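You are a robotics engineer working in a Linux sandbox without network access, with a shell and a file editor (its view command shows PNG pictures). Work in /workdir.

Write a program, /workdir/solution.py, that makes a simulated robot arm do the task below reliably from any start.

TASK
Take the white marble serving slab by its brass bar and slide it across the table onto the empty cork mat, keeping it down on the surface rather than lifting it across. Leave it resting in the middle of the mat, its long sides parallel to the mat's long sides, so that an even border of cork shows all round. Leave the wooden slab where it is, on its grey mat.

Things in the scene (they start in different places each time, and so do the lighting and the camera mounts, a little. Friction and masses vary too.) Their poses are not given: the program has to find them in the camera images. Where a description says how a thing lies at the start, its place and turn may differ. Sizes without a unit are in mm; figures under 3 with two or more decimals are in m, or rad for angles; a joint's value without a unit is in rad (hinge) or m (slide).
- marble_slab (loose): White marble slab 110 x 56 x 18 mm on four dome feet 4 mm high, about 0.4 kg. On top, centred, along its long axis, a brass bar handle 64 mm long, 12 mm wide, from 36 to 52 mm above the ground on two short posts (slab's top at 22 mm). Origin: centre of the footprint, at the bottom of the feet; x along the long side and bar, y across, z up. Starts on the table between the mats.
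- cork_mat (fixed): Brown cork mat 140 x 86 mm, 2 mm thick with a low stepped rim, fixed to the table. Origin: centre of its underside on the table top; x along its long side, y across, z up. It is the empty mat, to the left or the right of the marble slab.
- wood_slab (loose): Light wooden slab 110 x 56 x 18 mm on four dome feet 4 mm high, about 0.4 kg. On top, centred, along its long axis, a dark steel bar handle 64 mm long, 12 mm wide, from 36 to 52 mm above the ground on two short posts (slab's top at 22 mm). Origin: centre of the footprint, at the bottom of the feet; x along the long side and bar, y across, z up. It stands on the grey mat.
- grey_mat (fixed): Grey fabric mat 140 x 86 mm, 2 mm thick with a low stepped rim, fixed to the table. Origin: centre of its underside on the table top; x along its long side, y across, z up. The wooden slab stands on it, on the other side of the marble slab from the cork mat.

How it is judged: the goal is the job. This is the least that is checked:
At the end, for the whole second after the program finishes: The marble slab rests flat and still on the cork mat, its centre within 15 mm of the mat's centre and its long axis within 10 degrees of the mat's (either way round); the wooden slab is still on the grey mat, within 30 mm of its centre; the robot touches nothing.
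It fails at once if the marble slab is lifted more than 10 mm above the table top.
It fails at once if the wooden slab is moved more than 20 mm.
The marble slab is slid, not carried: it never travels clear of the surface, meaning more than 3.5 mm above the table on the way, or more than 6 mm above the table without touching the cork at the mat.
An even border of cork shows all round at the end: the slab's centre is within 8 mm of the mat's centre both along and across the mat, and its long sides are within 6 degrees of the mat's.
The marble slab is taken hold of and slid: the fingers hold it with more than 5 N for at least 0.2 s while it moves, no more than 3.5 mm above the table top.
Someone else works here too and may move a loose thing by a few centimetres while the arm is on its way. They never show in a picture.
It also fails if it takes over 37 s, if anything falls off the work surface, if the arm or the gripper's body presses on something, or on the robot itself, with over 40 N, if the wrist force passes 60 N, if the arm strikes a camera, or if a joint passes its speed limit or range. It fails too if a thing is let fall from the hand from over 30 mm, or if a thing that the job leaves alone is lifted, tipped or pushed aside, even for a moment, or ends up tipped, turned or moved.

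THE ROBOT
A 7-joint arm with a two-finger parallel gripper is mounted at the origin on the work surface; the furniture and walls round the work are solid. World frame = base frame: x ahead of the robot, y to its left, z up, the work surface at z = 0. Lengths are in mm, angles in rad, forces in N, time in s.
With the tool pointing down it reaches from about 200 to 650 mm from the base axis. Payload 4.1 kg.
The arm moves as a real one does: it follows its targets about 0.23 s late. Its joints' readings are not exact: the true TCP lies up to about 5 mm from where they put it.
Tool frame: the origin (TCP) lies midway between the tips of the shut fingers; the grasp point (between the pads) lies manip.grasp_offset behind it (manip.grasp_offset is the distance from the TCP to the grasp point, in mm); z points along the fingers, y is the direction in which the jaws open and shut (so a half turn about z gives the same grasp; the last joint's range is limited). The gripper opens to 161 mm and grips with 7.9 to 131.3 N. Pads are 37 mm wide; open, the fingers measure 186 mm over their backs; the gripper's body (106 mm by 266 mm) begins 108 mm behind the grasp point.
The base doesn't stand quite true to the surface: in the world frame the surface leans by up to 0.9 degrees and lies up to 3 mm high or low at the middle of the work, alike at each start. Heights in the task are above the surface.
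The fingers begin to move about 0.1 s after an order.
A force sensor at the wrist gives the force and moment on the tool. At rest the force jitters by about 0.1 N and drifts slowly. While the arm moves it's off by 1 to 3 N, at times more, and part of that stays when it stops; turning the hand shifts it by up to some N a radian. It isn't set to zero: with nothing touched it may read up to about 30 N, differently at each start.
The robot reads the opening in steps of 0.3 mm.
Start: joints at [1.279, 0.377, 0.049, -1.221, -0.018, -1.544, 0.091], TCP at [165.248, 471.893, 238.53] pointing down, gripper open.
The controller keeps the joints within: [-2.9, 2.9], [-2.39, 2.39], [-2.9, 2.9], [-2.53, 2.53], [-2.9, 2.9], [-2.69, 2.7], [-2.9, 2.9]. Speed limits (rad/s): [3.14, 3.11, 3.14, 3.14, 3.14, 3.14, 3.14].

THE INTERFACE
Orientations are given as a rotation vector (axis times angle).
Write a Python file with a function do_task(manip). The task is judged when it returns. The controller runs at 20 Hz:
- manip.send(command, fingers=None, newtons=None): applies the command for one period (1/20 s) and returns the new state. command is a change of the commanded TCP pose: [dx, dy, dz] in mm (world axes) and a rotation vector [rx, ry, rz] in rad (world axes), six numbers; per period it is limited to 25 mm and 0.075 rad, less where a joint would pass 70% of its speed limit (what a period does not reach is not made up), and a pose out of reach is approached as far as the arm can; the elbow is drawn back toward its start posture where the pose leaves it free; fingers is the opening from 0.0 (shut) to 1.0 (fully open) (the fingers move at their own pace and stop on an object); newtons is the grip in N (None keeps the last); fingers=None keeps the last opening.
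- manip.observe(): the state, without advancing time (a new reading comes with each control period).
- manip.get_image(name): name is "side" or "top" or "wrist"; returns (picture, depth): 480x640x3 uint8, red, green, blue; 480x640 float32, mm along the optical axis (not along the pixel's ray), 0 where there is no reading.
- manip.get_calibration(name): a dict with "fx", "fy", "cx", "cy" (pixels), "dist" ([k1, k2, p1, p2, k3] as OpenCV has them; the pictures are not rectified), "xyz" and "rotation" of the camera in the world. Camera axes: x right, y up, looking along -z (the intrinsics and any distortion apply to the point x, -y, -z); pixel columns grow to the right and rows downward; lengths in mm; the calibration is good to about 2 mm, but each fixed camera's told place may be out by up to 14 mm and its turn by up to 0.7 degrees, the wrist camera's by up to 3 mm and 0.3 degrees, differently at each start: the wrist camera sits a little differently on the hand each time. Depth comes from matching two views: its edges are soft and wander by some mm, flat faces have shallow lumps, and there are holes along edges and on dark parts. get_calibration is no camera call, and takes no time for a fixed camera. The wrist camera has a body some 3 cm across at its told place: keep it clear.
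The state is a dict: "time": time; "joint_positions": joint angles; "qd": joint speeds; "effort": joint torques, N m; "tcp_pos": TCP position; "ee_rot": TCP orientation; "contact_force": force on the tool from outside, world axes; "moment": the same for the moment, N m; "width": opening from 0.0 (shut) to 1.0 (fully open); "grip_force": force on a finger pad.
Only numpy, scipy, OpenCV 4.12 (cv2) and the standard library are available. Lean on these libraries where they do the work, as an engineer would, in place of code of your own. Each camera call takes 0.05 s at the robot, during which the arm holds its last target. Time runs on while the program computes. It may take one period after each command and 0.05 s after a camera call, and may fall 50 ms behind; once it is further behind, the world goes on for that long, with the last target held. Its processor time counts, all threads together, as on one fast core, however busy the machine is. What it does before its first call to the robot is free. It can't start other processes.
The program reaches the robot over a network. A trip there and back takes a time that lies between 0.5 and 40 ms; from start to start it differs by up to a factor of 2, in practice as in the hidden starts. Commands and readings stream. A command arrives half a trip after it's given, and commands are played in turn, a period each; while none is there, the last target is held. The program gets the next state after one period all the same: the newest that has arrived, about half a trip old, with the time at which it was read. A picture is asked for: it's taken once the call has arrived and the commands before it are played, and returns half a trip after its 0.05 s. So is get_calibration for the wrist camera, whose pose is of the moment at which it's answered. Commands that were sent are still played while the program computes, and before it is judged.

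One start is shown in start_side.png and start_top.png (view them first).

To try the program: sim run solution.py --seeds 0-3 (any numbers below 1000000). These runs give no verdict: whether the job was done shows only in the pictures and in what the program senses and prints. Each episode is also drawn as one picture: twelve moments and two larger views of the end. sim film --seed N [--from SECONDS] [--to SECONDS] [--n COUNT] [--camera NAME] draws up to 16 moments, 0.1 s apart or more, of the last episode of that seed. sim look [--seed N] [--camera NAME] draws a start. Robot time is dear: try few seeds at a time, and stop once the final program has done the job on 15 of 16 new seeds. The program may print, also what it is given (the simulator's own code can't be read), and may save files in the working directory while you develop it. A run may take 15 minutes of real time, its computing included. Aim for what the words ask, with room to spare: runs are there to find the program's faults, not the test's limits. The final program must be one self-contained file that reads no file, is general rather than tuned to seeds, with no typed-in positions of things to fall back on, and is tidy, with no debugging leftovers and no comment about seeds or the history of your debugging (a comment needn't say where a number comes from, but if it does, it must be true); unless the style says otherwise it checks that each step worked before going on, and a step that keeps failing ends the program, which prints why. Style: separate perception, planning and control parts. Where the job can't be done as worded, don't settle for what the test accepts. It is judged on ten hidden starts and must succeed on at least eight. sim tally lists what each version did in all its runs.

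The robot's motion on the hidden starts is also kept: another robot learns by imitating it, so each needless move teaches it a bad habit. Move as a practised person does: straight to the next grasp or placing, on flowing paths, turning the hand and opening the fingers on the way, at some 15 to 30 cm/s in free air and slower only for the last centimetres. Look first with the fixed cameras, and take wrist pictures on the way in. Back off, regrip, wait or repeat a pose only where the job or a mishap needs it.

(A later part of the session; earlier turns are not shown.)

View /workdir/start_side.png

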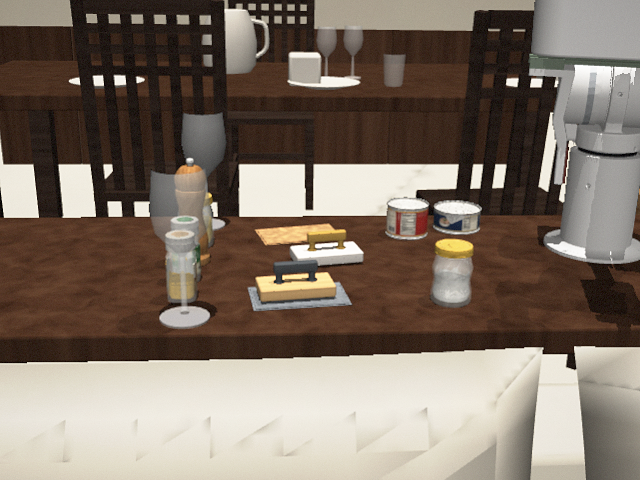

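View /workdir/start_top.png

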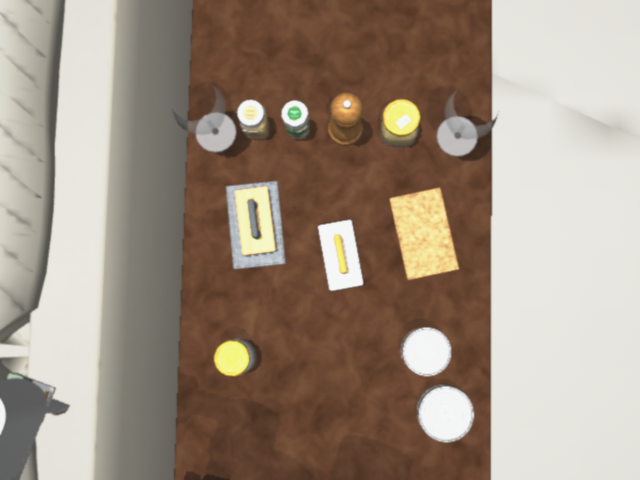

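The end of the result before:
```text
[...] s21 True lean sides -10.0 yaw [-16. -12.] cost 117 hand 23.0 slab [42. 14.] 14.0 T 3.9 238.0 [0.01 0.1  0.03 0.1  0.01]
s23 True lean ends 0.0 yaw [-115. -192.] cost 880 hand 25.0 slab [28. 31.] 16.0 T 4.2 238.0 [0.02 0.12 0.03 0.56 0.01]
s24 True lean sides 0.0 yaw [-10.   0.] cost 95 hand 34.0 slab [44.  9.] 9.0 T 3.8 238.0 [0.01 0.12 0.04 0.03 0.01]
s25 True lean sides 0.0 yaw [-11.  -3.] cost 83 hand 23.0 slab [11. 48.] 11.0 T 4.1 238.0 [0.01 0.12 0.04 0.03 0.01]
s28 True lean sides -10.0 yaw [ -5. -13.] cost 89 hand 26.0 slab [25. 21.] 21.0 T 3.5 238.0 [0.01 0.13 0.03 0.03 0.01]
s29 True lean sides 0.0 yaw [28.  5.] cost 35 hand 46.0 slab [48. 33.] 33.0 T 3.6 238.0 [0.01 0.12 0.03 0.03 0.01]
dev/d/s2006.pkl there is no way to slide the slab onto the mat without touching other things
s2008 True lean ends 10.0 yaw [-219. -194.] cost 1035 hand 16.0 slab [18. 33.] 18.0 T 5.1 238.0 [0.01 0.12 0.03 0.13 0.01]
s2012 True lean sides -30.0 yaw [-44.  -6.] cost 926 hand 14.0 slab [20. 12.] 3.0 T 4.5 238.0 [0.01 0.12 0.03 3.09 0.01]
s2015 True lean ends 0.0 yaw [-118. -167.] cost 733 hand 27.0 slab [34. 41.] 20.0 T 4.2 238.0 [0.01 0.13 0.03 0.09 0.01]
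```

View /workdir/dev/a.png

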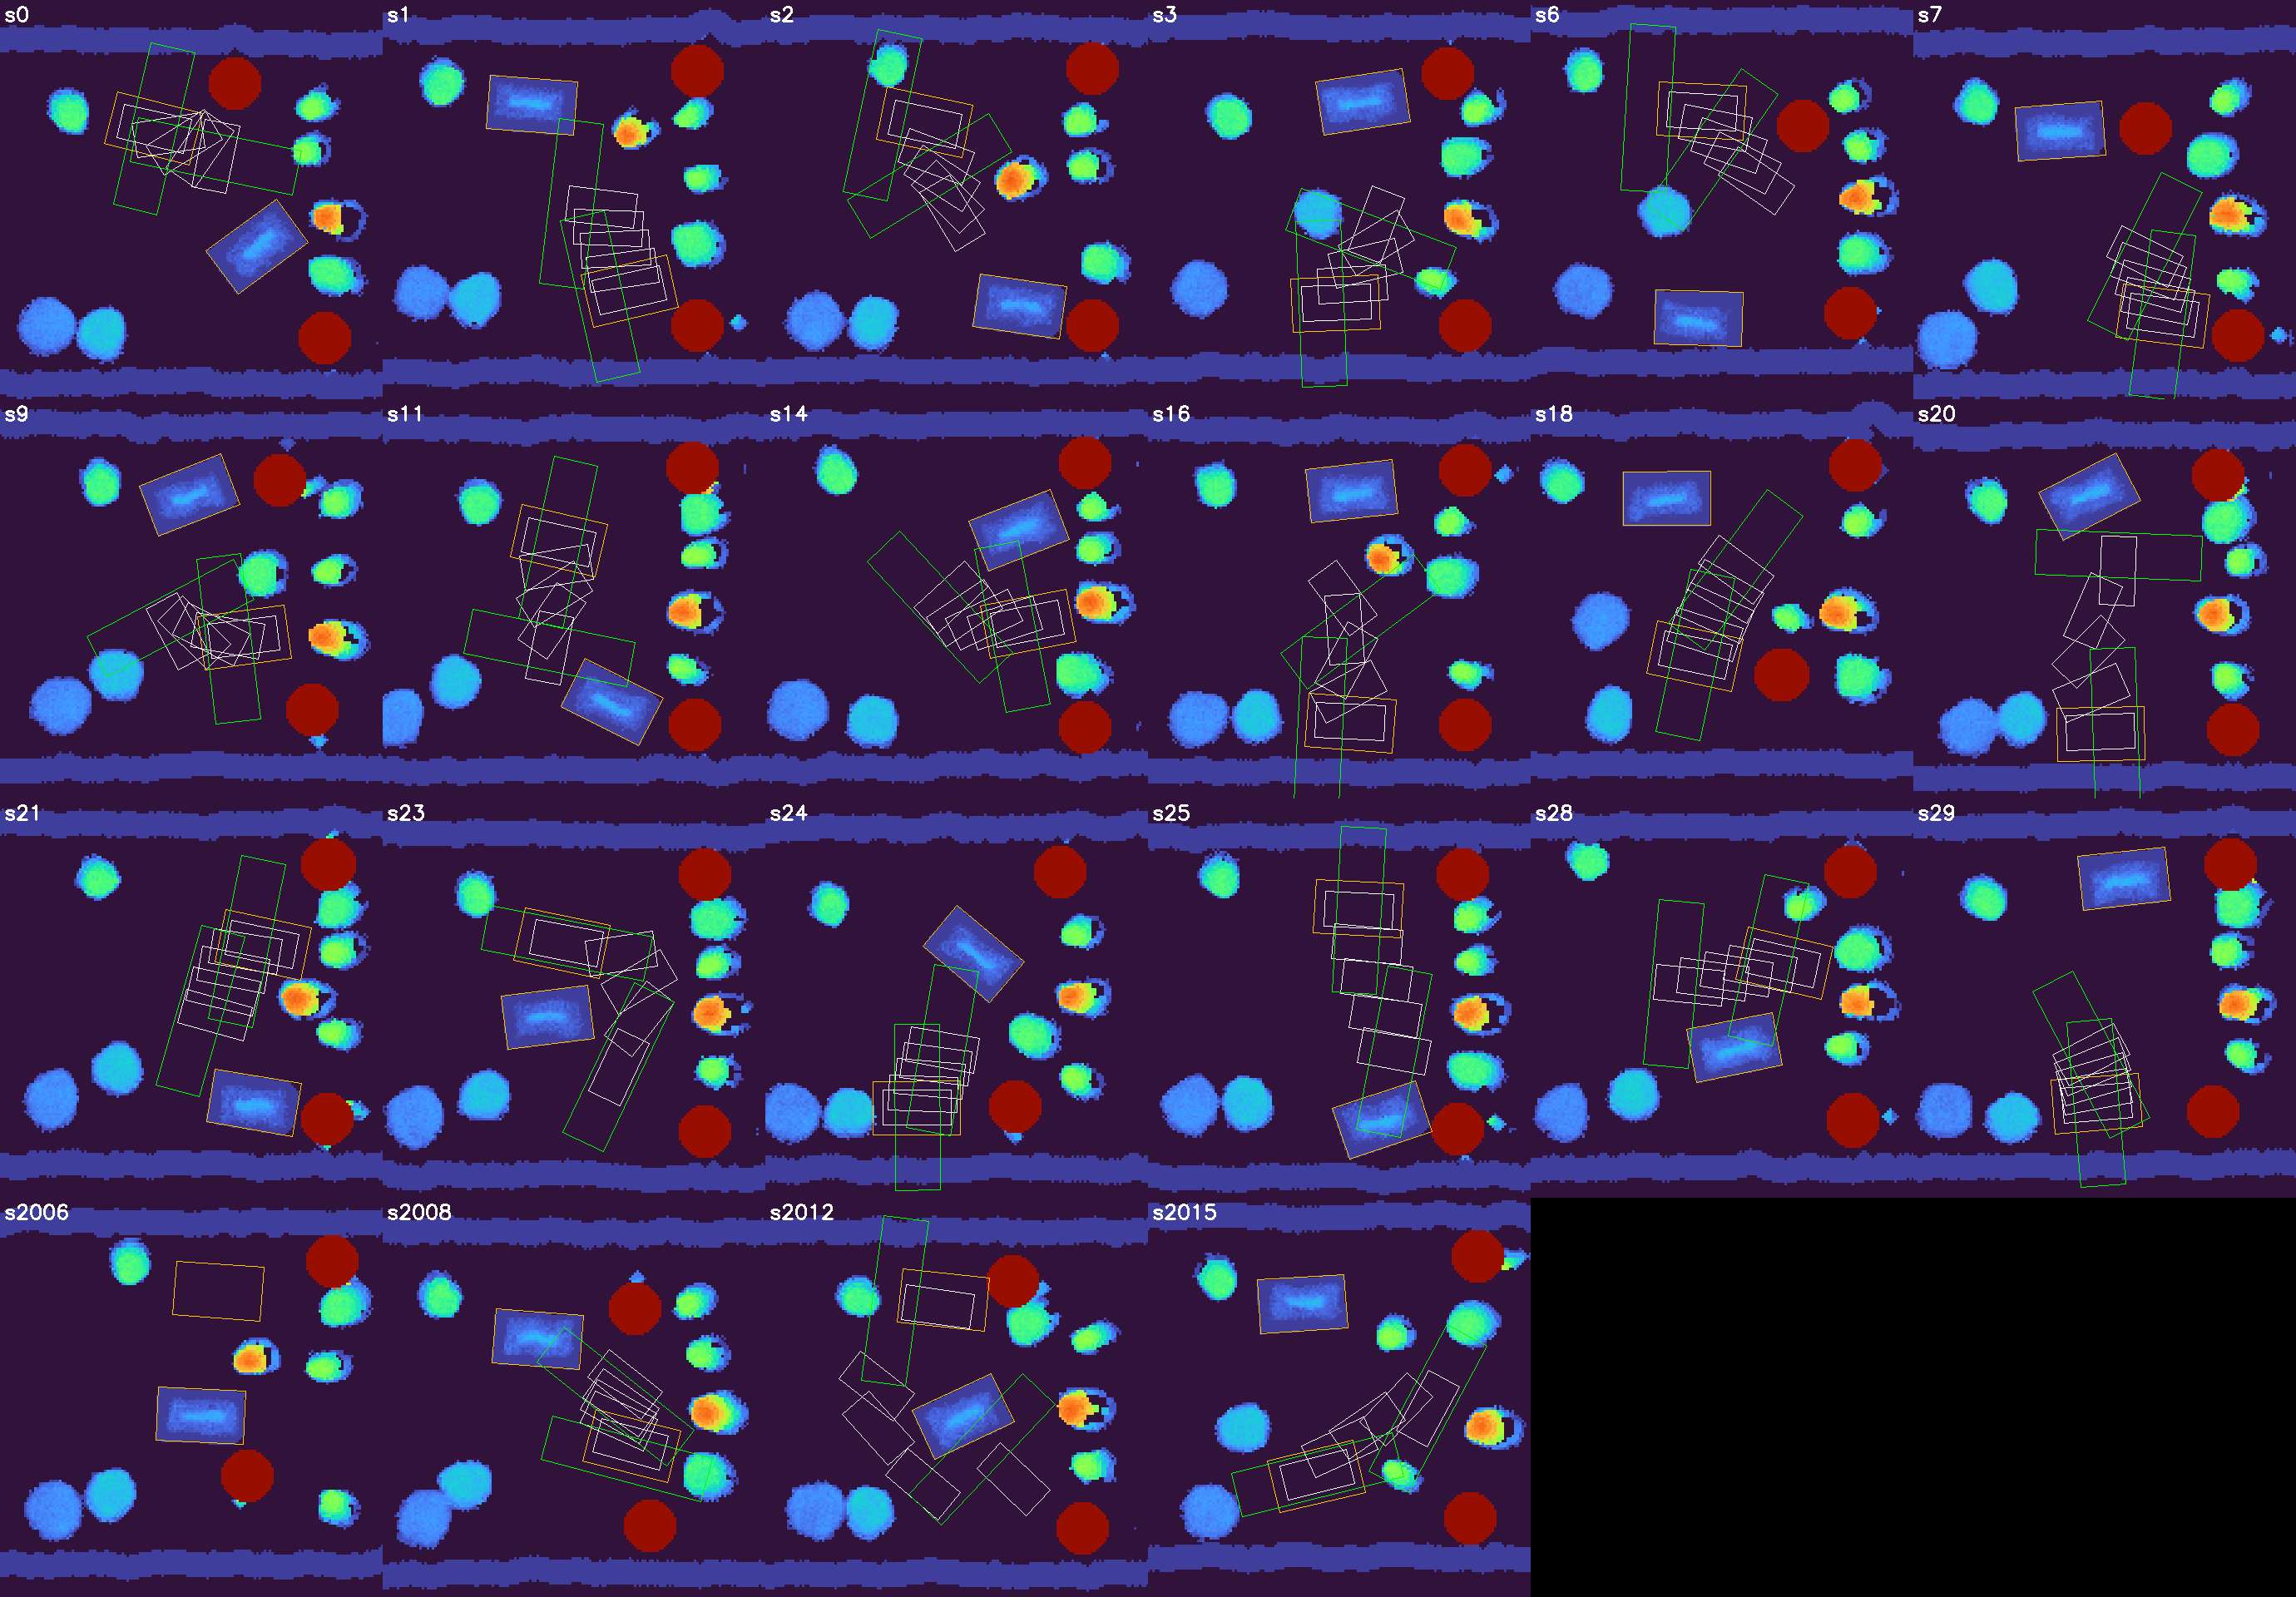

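```bash
cd /workdir; awk 'length>120' solution.py; sim run solution.py --seeds 3000-3007 | grep -v drawn | tee dev/f1.txt;  sim run solution.py --seeds 3008-3015 | grep -v drawn | tee dev/f2.txt; sim film --seed 3000 --n 2 --camera top
```

```text
seed 3000: ran (11.82 s, 0.12 s of it while the program computed)
  peaks (forces smoothed over 0.04 s; joint_speed as a share of its limit): {'wrist_N': 9.53, 'joint_speed': 0.22}; upsets: ['marble_slab was moved 17 mm at 3.2 s']
  printed:
    Plan: hold the bar by its sides, leaning 0 degrees, and turn it 74 degrees; clearance 19 mm.
    The slab lies 18 mm from where it was seen before.
    Plan: hold the bar by its sides, leaning 0 degrees, and turn it 74 degrees; clearance 19 mm.
    Done: the slab lies +0.8 mm along, -0.5 mm across and +0.2 degrees off the middle of the mat.
seed 3001: ran (11.06 s, 0.07 s of it while the program computed)
  peaks (forces smoothed over 0.04 s; joint_speed as a share of its limit): {'wrist_N': 10.37, 'joint_speed': 0.31}
  printed:
    Plan: hold the bar by its sides, leaning -10 degrees, and turn it 85 degrees; clearance 34 mm.
    Done: the slab lies -1.2 mm along, -1.6 mm across and +0.5 degrees off the middle of the mat.
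seed 3002: ran (10.22 s, 0.17 s of it while the program computed)
  peaks (forces smoothed over 0.04 s; joint_speed as a share of its limit): {'wrist_N': 8.62, 'joint_speed': 0.22}
  printed:
    Plan: hold the bar by its sides, leaning 0 degrees, and turn it 53 degrees; clearance 23 mm.
    Done: the slab lies +0.9 mm along, +0.4 mm across and -0.0 degrees off the middle of the mat.
seed 3003: ran (10.34 s, 0.26 s of it while the program computed)
  peaks (forces smoothed over 0.04 s; joint_speed as a share of its limit): {'wrist_N': 14.69, 'joint_speed': 0.41}
  printed:
    Plan: hold the bar by its sides, leaning -20 degrees, and turn it -65 degrees; clearance 22 mm.
    The slab lies 12 mm from where it was seen before.
    Plan: hold the bar by its sides, leaning -20 degrees, and turn it -64 degrees; clearance 30 mm.
    The slab lies 11 mm from where it was seen before.
    Plan: hold the bar by its sides, leaning -20 degrees, and turn it -65 degrees; clearance 23 mm.
    Done: the slab lies +1.8 mm along, -1.0 mm across and +0.2 degrees off the middle of the mat.
seed 3004: ran (11.04 s, 0.1 s of it while the program computed)
  peaks (forces smoothed over 0.04 s; joint_speed as a share of its limit): {'wrist_N': 6.5, 'joint_speed': 0.22}
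  printed:
    Plan: hold the bar by its sides, leaning 0 degrees, and turn it -38 degrees; clearance 10 mm.
    Done: the slab lies +0.1 mm along, +2.1 mm across and -0.5 degrees off the middle of the mat.
seed 3005: ran (12.04 s, 1.26 s of it while the program computed)
  peaks (forces smoothed over 0.04 s; joint_speed as a share of its limit): {'wrist_N': 10.47, 'joint_speed': 0.24}; upsets: ['marble_slab was moved 35 mm at 2.9 s']
  printed:
    Plan: hold the bar by its sides, leaning -10 degrees, and turn it 24 degrees; clearance 15 mm.
    The slab lies 34 mm from where it was seen before.
    Plan: hold the bar by its sides, leaning -10 degrees, and turn it 24 degrees; clearance 5 mm.
    Done: the slab lies +1.2 mm along, -0.7 mm across and +0.1 degrees off the middle of the mat.
seed 3006: ran (10.94 s, 1.13 s of it while the program computed)
  peaks (forces smoothed over 0.04 s; joint_speed as a share of its limit): {'wrist_N': 9.64, 'joint_speed': 0.42}; upsets: ['marble_slab was moved 27 mm at 2.5 s']
  printed:
    Plan: hold the bar by its sides, leaning -20 degrees, and turn it -68 degrees; clearance 10 mm.
    The slab lies 26 mm from where it was seen before.
    Plan: hold the bar by its sides, leaning -20 degrees, and turn it -68 degrees; clearance 7 mm.
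    Done: the slab lies +0.1 mm along, -0.5 mm across and +0.7 degrees off the middle of the mat.
seed 3007: ran (11.18 s, 0.21 s of it while the program computed)
  peaks (forces smoothed over 0.04 s; joint_speed as a share of its limit): {'wrist_N': 11.4, 'joint_speed': 0.23}; upsets: ['marble_slab was moved 22 mm at 2.9 s']
  printed:
    Plan: hold the bar by its sides, leaning -20 degrees, and turn it 14 degrees; clearance 25 mm.
    The slab lies 23 mm from where it was seen before.
    Plan: hold the bar by its sides, leaning -20 degrees, and turn it 15 degrees; clearance 25 mm.
    Done: the slab lies +1.0 mm along, -0.8 mm across and +0.4 degrees off the middle of the mat.
8 run
seed 3008: ran (9.68 s, 0.09 s of it while the program computed)
  peaks (forces smoothed over 0.04 s; joint_speed as a share of its limit): {'wrist_N': 14.37, 'joint_speed': 0.2}; upsets: ['marble_slab was moved 26 mm at 2.5 s']
  printed:
    Plan: hold the bar by its sides, leaning 0 degrees, and turn it -6 degrees; clearance 28 mm.
    The slab lies 26 mm from where it was seen before.
    Plan: hold the bar by its sides, leaning 0 degrees, and turn it -6 degrees; clearance 48 mm.
    Done: the slab lies +0.5 mm along, +0.6 mm across and -0.3 degrees off the middle of the mat.
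seed 3009: ran (10.38 s, 0.09 s of it while the program computed)
  peaks (forces smoothed over 0.04 s; joint_speed as a share of its limit): {'wrist_N': 17.7, 'joint_speed': 0.21}; upsets: ['marble_slab was moved 21 mm at 2.1 s']
  printed:
    Plan: hold the bar by its sides, leaning -10 degrees, and turn it 7 degrees; clearance 27 mm.
    The slab lies 21 mm from where it was seen before.
    Plan: hold the bar by its sides, leaning -10 degrees, and turn it 7 degrees; clearance 26 mm.
    Done: the slab lies +0.8 mm along, +0.2 mm across and -0.2 degrees off the middle of the mat.
seed 3010: ran (10.9 s, 0.87 s of it while the program computed)
  peaks (forces smoothed over 0.04 s; joint_speed as a share of its limit): {'wrist_N': 8.91, 'joint_speed': 0.56}; upsets: ['marble_slab was moved 18 mm at 3.0 s']
  printed:
    Plan: hold the bar by its ends, leaning -38 degrees, and turn it 33 degrees; clearance 5 mm.
    The slab lies 14 mm from where it was seen before.
    Plan: hold the bar by its ends, leaning -38 degrees, and turn it 34 degrees; clearance 5 mm.
    Done: the slab lies -0.1 mm along, +0.6 mm across and -0.0 degrees off the middle of the mat.
seed 3011: ran (10.87 s, 0.19 s of it while the program computed)
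  peaks (forces smoothed over 0.04 s; joint_speed as a share of its limit): {'wrist_N': 14.71, 'joint_speed': 0.21}; upsets: ['marble_slab was moved 27 mm at 2.5 s']
  printed:
    Plan: hold the bar by its sides, leaning 0 degrees, and turn it 5 degrees; clearance 14 mm.
    The slab lies 30 mm from where it was seen before.
    Plan: hold the bar by its sides, leaning 0 degrees, and turn it 5 degrees; clearance 14 mm.
    Done: the slab lies +0.6 mm along, -0.4 mm across and -0.4 degrees off the middle of the mat.
seed 3012: ran (9.98 s, 0.2 s of it while the program computed)
  peaks (forces smoothed over 0.04 s; joint_speed as a share of its limit): {'wrist_N': 9.15, 'joint_speed': 0.2}
  printed:
    Plan: hold the bar by its sides, leaning 0 degrees, and turn it 1 degrees; clearance 23 mm.
    Done: the slab lies +0.8 mm along, -0.4 mm across and -0.0 degrees off the middle of the mat.
seed 3013: ran (10.07 s, 0.1 s of it while the program computed)
  peaks (forces smoothed over 0.04 s; joint_speed as a share of its limit): {'wrist_N': 12.81, 'joint_speed': 0.19}
  printed:
    Plan: hold the bar by its sides, leaning 0 degrees, and turn it 28 degrees; clearance 25 mm.
    Done: the slab lies +0.5 mm along, +0.3 mm across and +0.2 degrees off the middle of the mat.
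seed 3014: ran (9.18 s, 0.1 s of it while the program computed)
  peaks (forces smoothed over 0.04 s; joint_speed as a share of its limit): {'wrist_N': 7.46, 'joint_speed': 0.22}; upsets: ['marble_slab was moved 22 mm at 2.0 s']
  printed:
    Plan: hold the bar by its ends, leaning -10 degrees, and turn it 45 degrees; clearance 24 mm.
    The slab lies 23 mm from where it was seen before.
    Plan: hold the bar by its ends, leaning -10 degrees, and turn it 44 degrees; clearance 34 mm.
    Done: the slab lies -0.6 mm along, +0.3 mm across and -0.7 degrees off the middle of the mat.
seed 3015: ran (10.15 s, 0.3 s of it while the program computed)
  peaks (forces smoothed over 0.04 s; joint_speed as a share of its limit): {'wrist_N': 9.0, 'joint_speed': 0.46}; upsets: ['marble_slab was moved 17 mm at 2.1 s']
  printed:
    Plan: hold the bar by its sides, leaning -20 degrees, and turn it -120 degrees; clearance 18 mm.
    The slab lies 16 mm from where it was seen before.
    Plan: hold the bar by its sides, leaning -20 degrees, and turn it -120 degrees; clearance 17 mm.
    Done: the slab lies +1.2 mm along, -0.8 mm across and +0.5 degrees off the middle of the mat.
8 run
picture: /workdir/pics/part_4_3000.png
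```

```bash
cd /workdir; cat > dev/df.py <<'E'
import subprocess,cv2,numpy as np
out=[];ends=[]
import glob
for s in range(3000,3016):
    f=subprocess.run(f'sim film --seed {s} --n 2 --camera top',shell=True,capture_output=True,text=True).stdout.split()[-1]
    m=cv2.imread(f);w=m.shape[1]//2;a,b=m[:,:w],m[:,w:2*w]
    d=np.abs(a.astype(int)-b).max(2)>25
    o=b.copy();o[d]=(0.45*o[d]+0.55*np.array([255,0,255])).astype('u1');o=o[50:430,140:500].copy();cv2.putText(o,str(s),(5,22),0,.7,(255,255,0),2);out.append(o)
    e=cv2.imread(glob.glob(f'pics/film_*_{s}.png')[0])[675:,:600][60:380,130:470].copy();cv2.putText(e,str(s),(5,22),0,.7,(255,255,0),2);ends.append(e)
print(m.shape)
cv2.imwrite('dev/a.png',cv2.resize(np.vstack([np.hstack(out[i:i+4]) for i in range(0,16,4)]),None,fx=1.3,fy=1.3))
cv2.imwrite('dev/b.png',np.vstack([np.hstack(ends[i:i+4]) for i in range(0,16,4)]))
E
python3 dev/df.py; sim tally solution.py
```

View /workdir/dev/a.png

View /workdir/dev/b.png

```text
(450, 1200, 3)
versions 1-8: 40 runs
version 9, dbg.py: 1 runs, on seeds 28; peak wrist force 16 N, highest fall 0 mm, largest shift of a thing to be left alone 0 mm
version 10, dbg.py: 1 runs, on seeds 28; peak wrist force 17 N, highest fall 0 mm, largest shift of a thing to be left alone 0 mm
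version 11, dbg.py: 4 runs, on seeds 9,14,24,28; peak wrist force 61 N, highest fall 0 mm, largest shift of a thing to be left alone 0 mm
version 12, dbg.py: 2 runs, on seeds 9,14; peak wrist force 28 N, highest fall 0 mm, largest shift of a thing to be left alone 0 mm
version 13, dbg.py: 4 runs, on seeds 1,9,14,28; peak wrist force 19 N, highest fall 0 mm, largest shift of a thing to be left alone 0 mm
version 14, dbg.py: 9 runs, on seeds 9,14,28,100-105; peak wrist force 13 N, highest fall 0 mm, largest shift of a thing to be left alone 0 mm
version 15, dbg.py: 3 runs, on seeds 0,14,105; peak wrist force 10 N, highest fall 0 mm, largest shift of a thing to be left alone 0 mm
version 16, dbg.py: 1 runs, on seeds 104; peak wrist force 12 N, highest fall 0 mm, largest shift of a thing to be left alone 0 mm
version 17, solution.py: 16 runs, on seeds 2000-2015; peak wrist force 19 N, highest fall 0 mm, largest shift of a thing to be left alone 0 mm
version 18, dbg.py: 1 runs, on seeds 2010; peak wrist force 10 N, highest fall 0 mm, largest shift of a thing to be left alone 0 mm
version 19, dbg.py: 3 runs, on seeds 2008,2010,2015; peak wrist force 10 N, highest fall 0 mm, largest shift of a thing to be left alone 0 mm
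version 20, solution.py as it stands: 16 runs, on seeds 3000-3015; peak wrist force 18 N, highest fall 0 mm, largest shift of a thing to be left alone 0 mm
```

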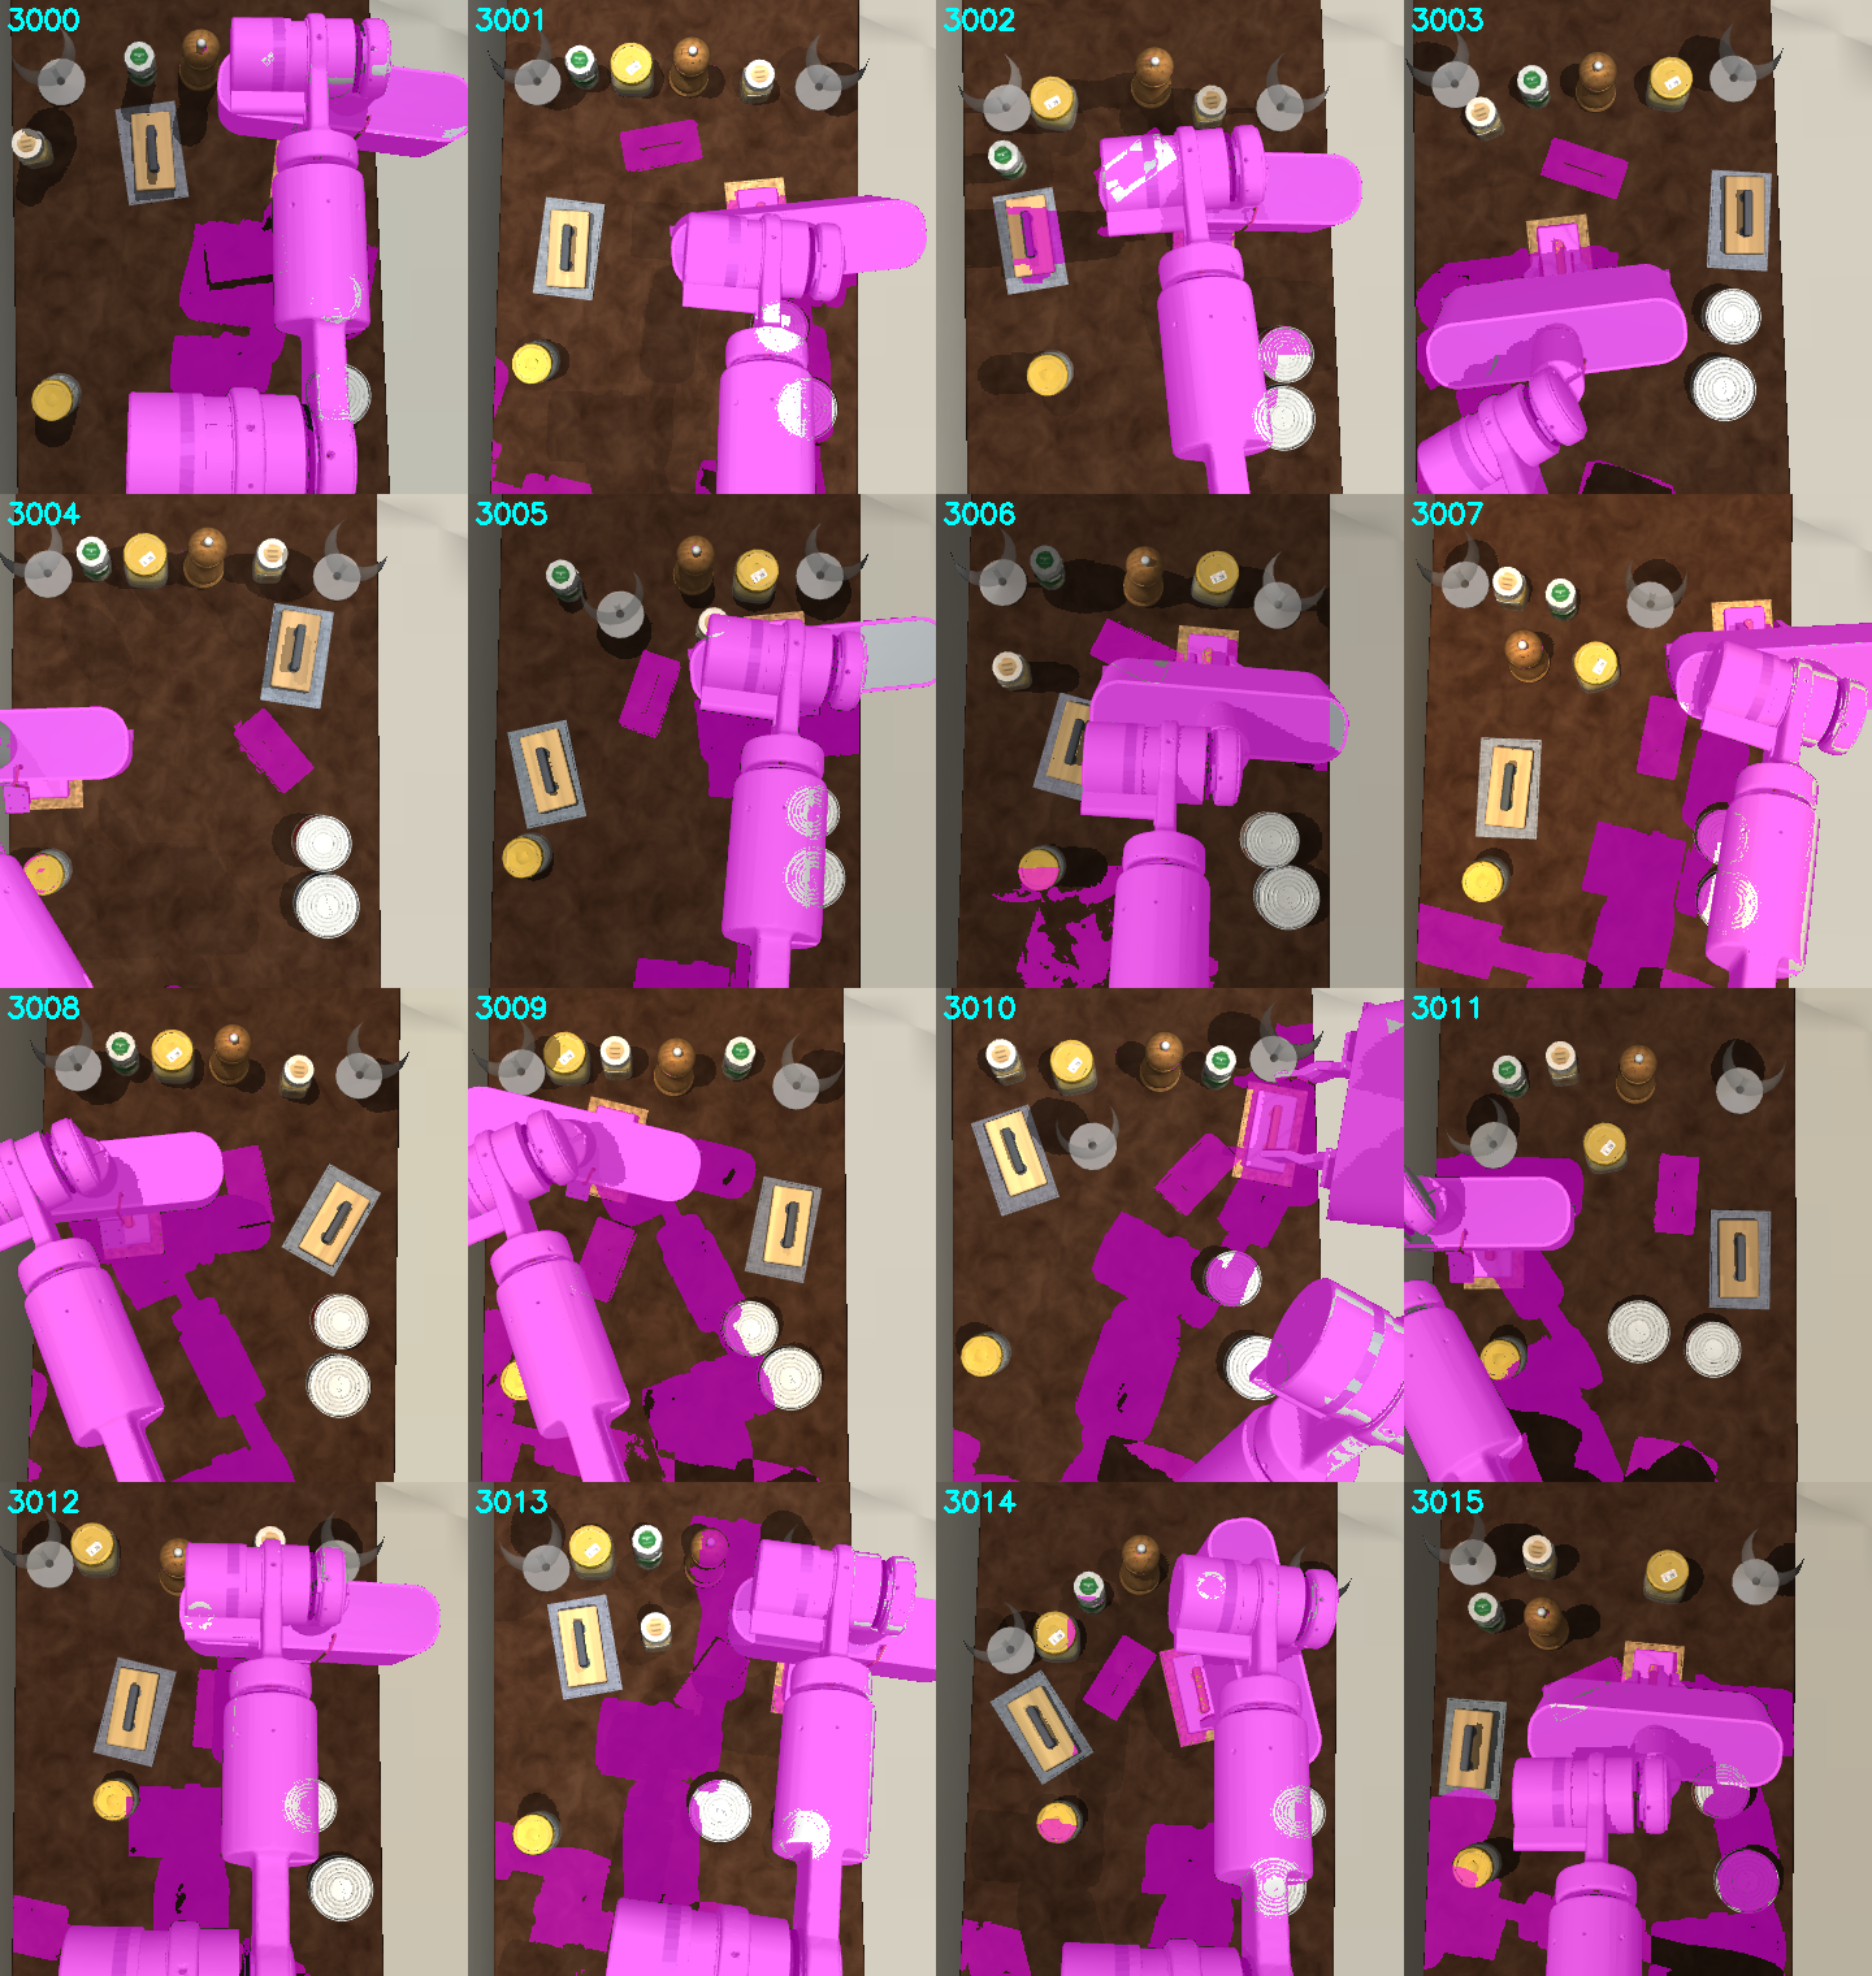

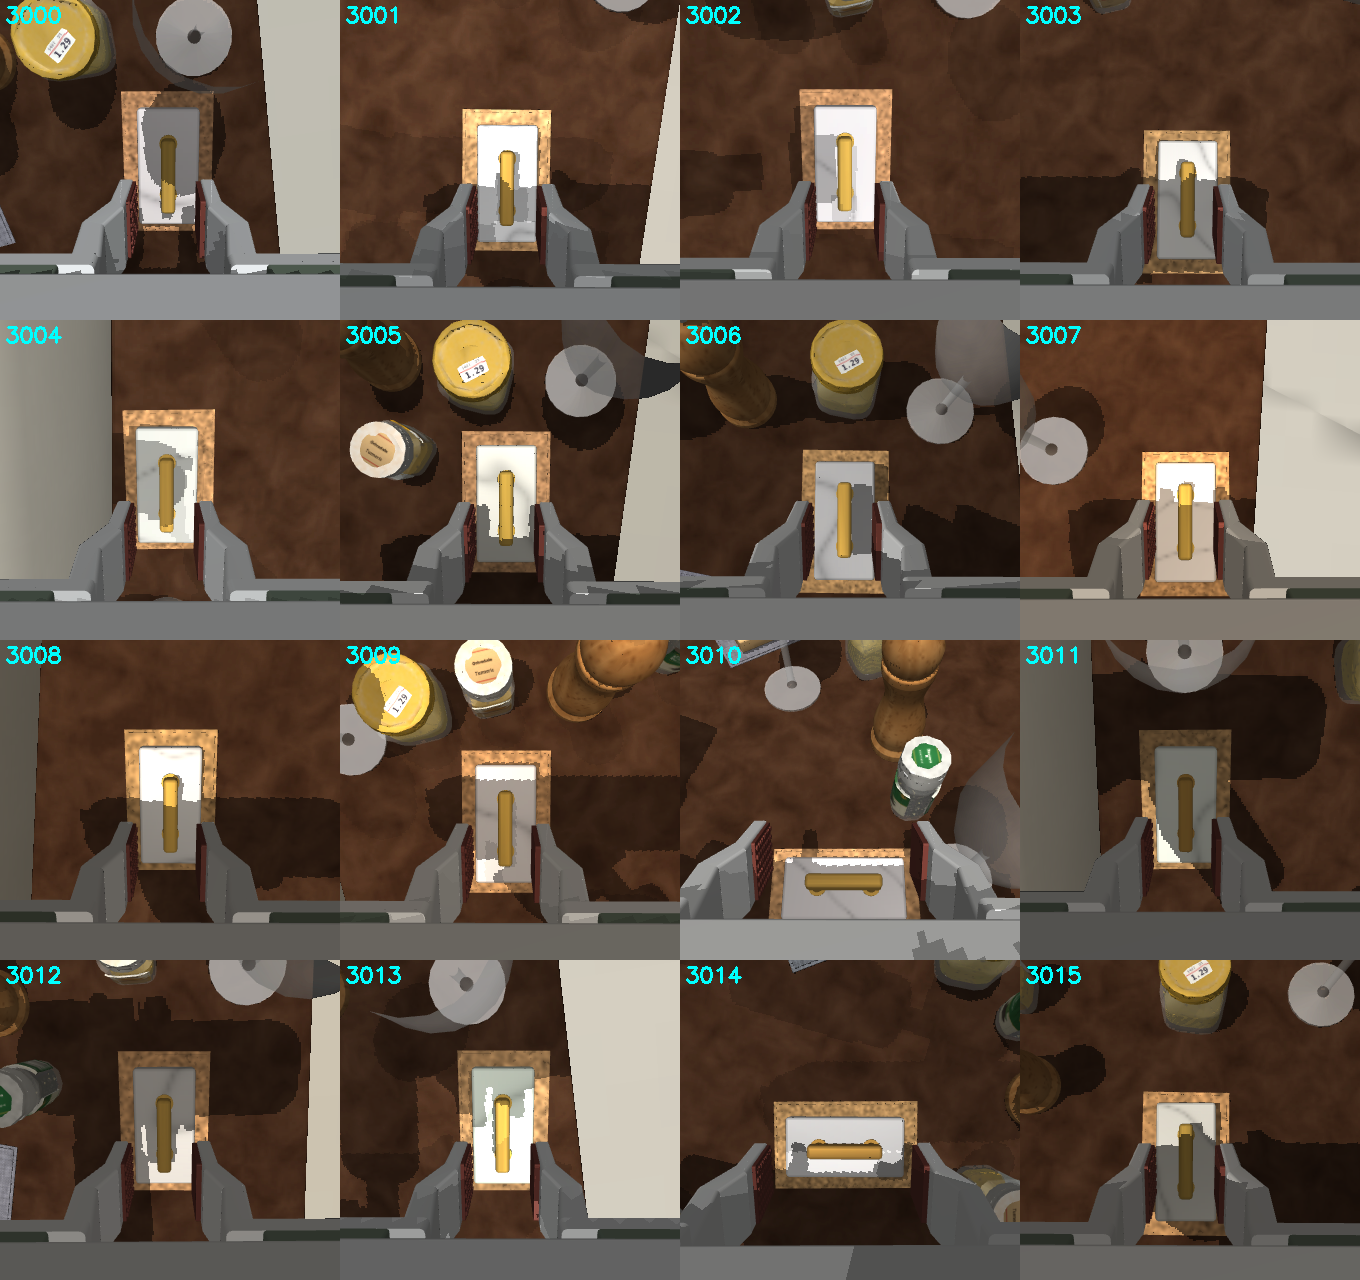

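```bash
cd /workdir; rm -f dbg.py probe.py probe2.py; rm -rf __pycache__; grep -nEi "DBG|pickle|seed|open\(" solution.py; wc -l solution.py; sim tally solution.py | tail -1
```

```text
1042 solution.py
version 20, solution.py as it stands: 16 runs, on seeds 3000-3015; peak wrist force 18 N, highest fall 0 mm, largest shift of a thing to be left alone 0 mm
```

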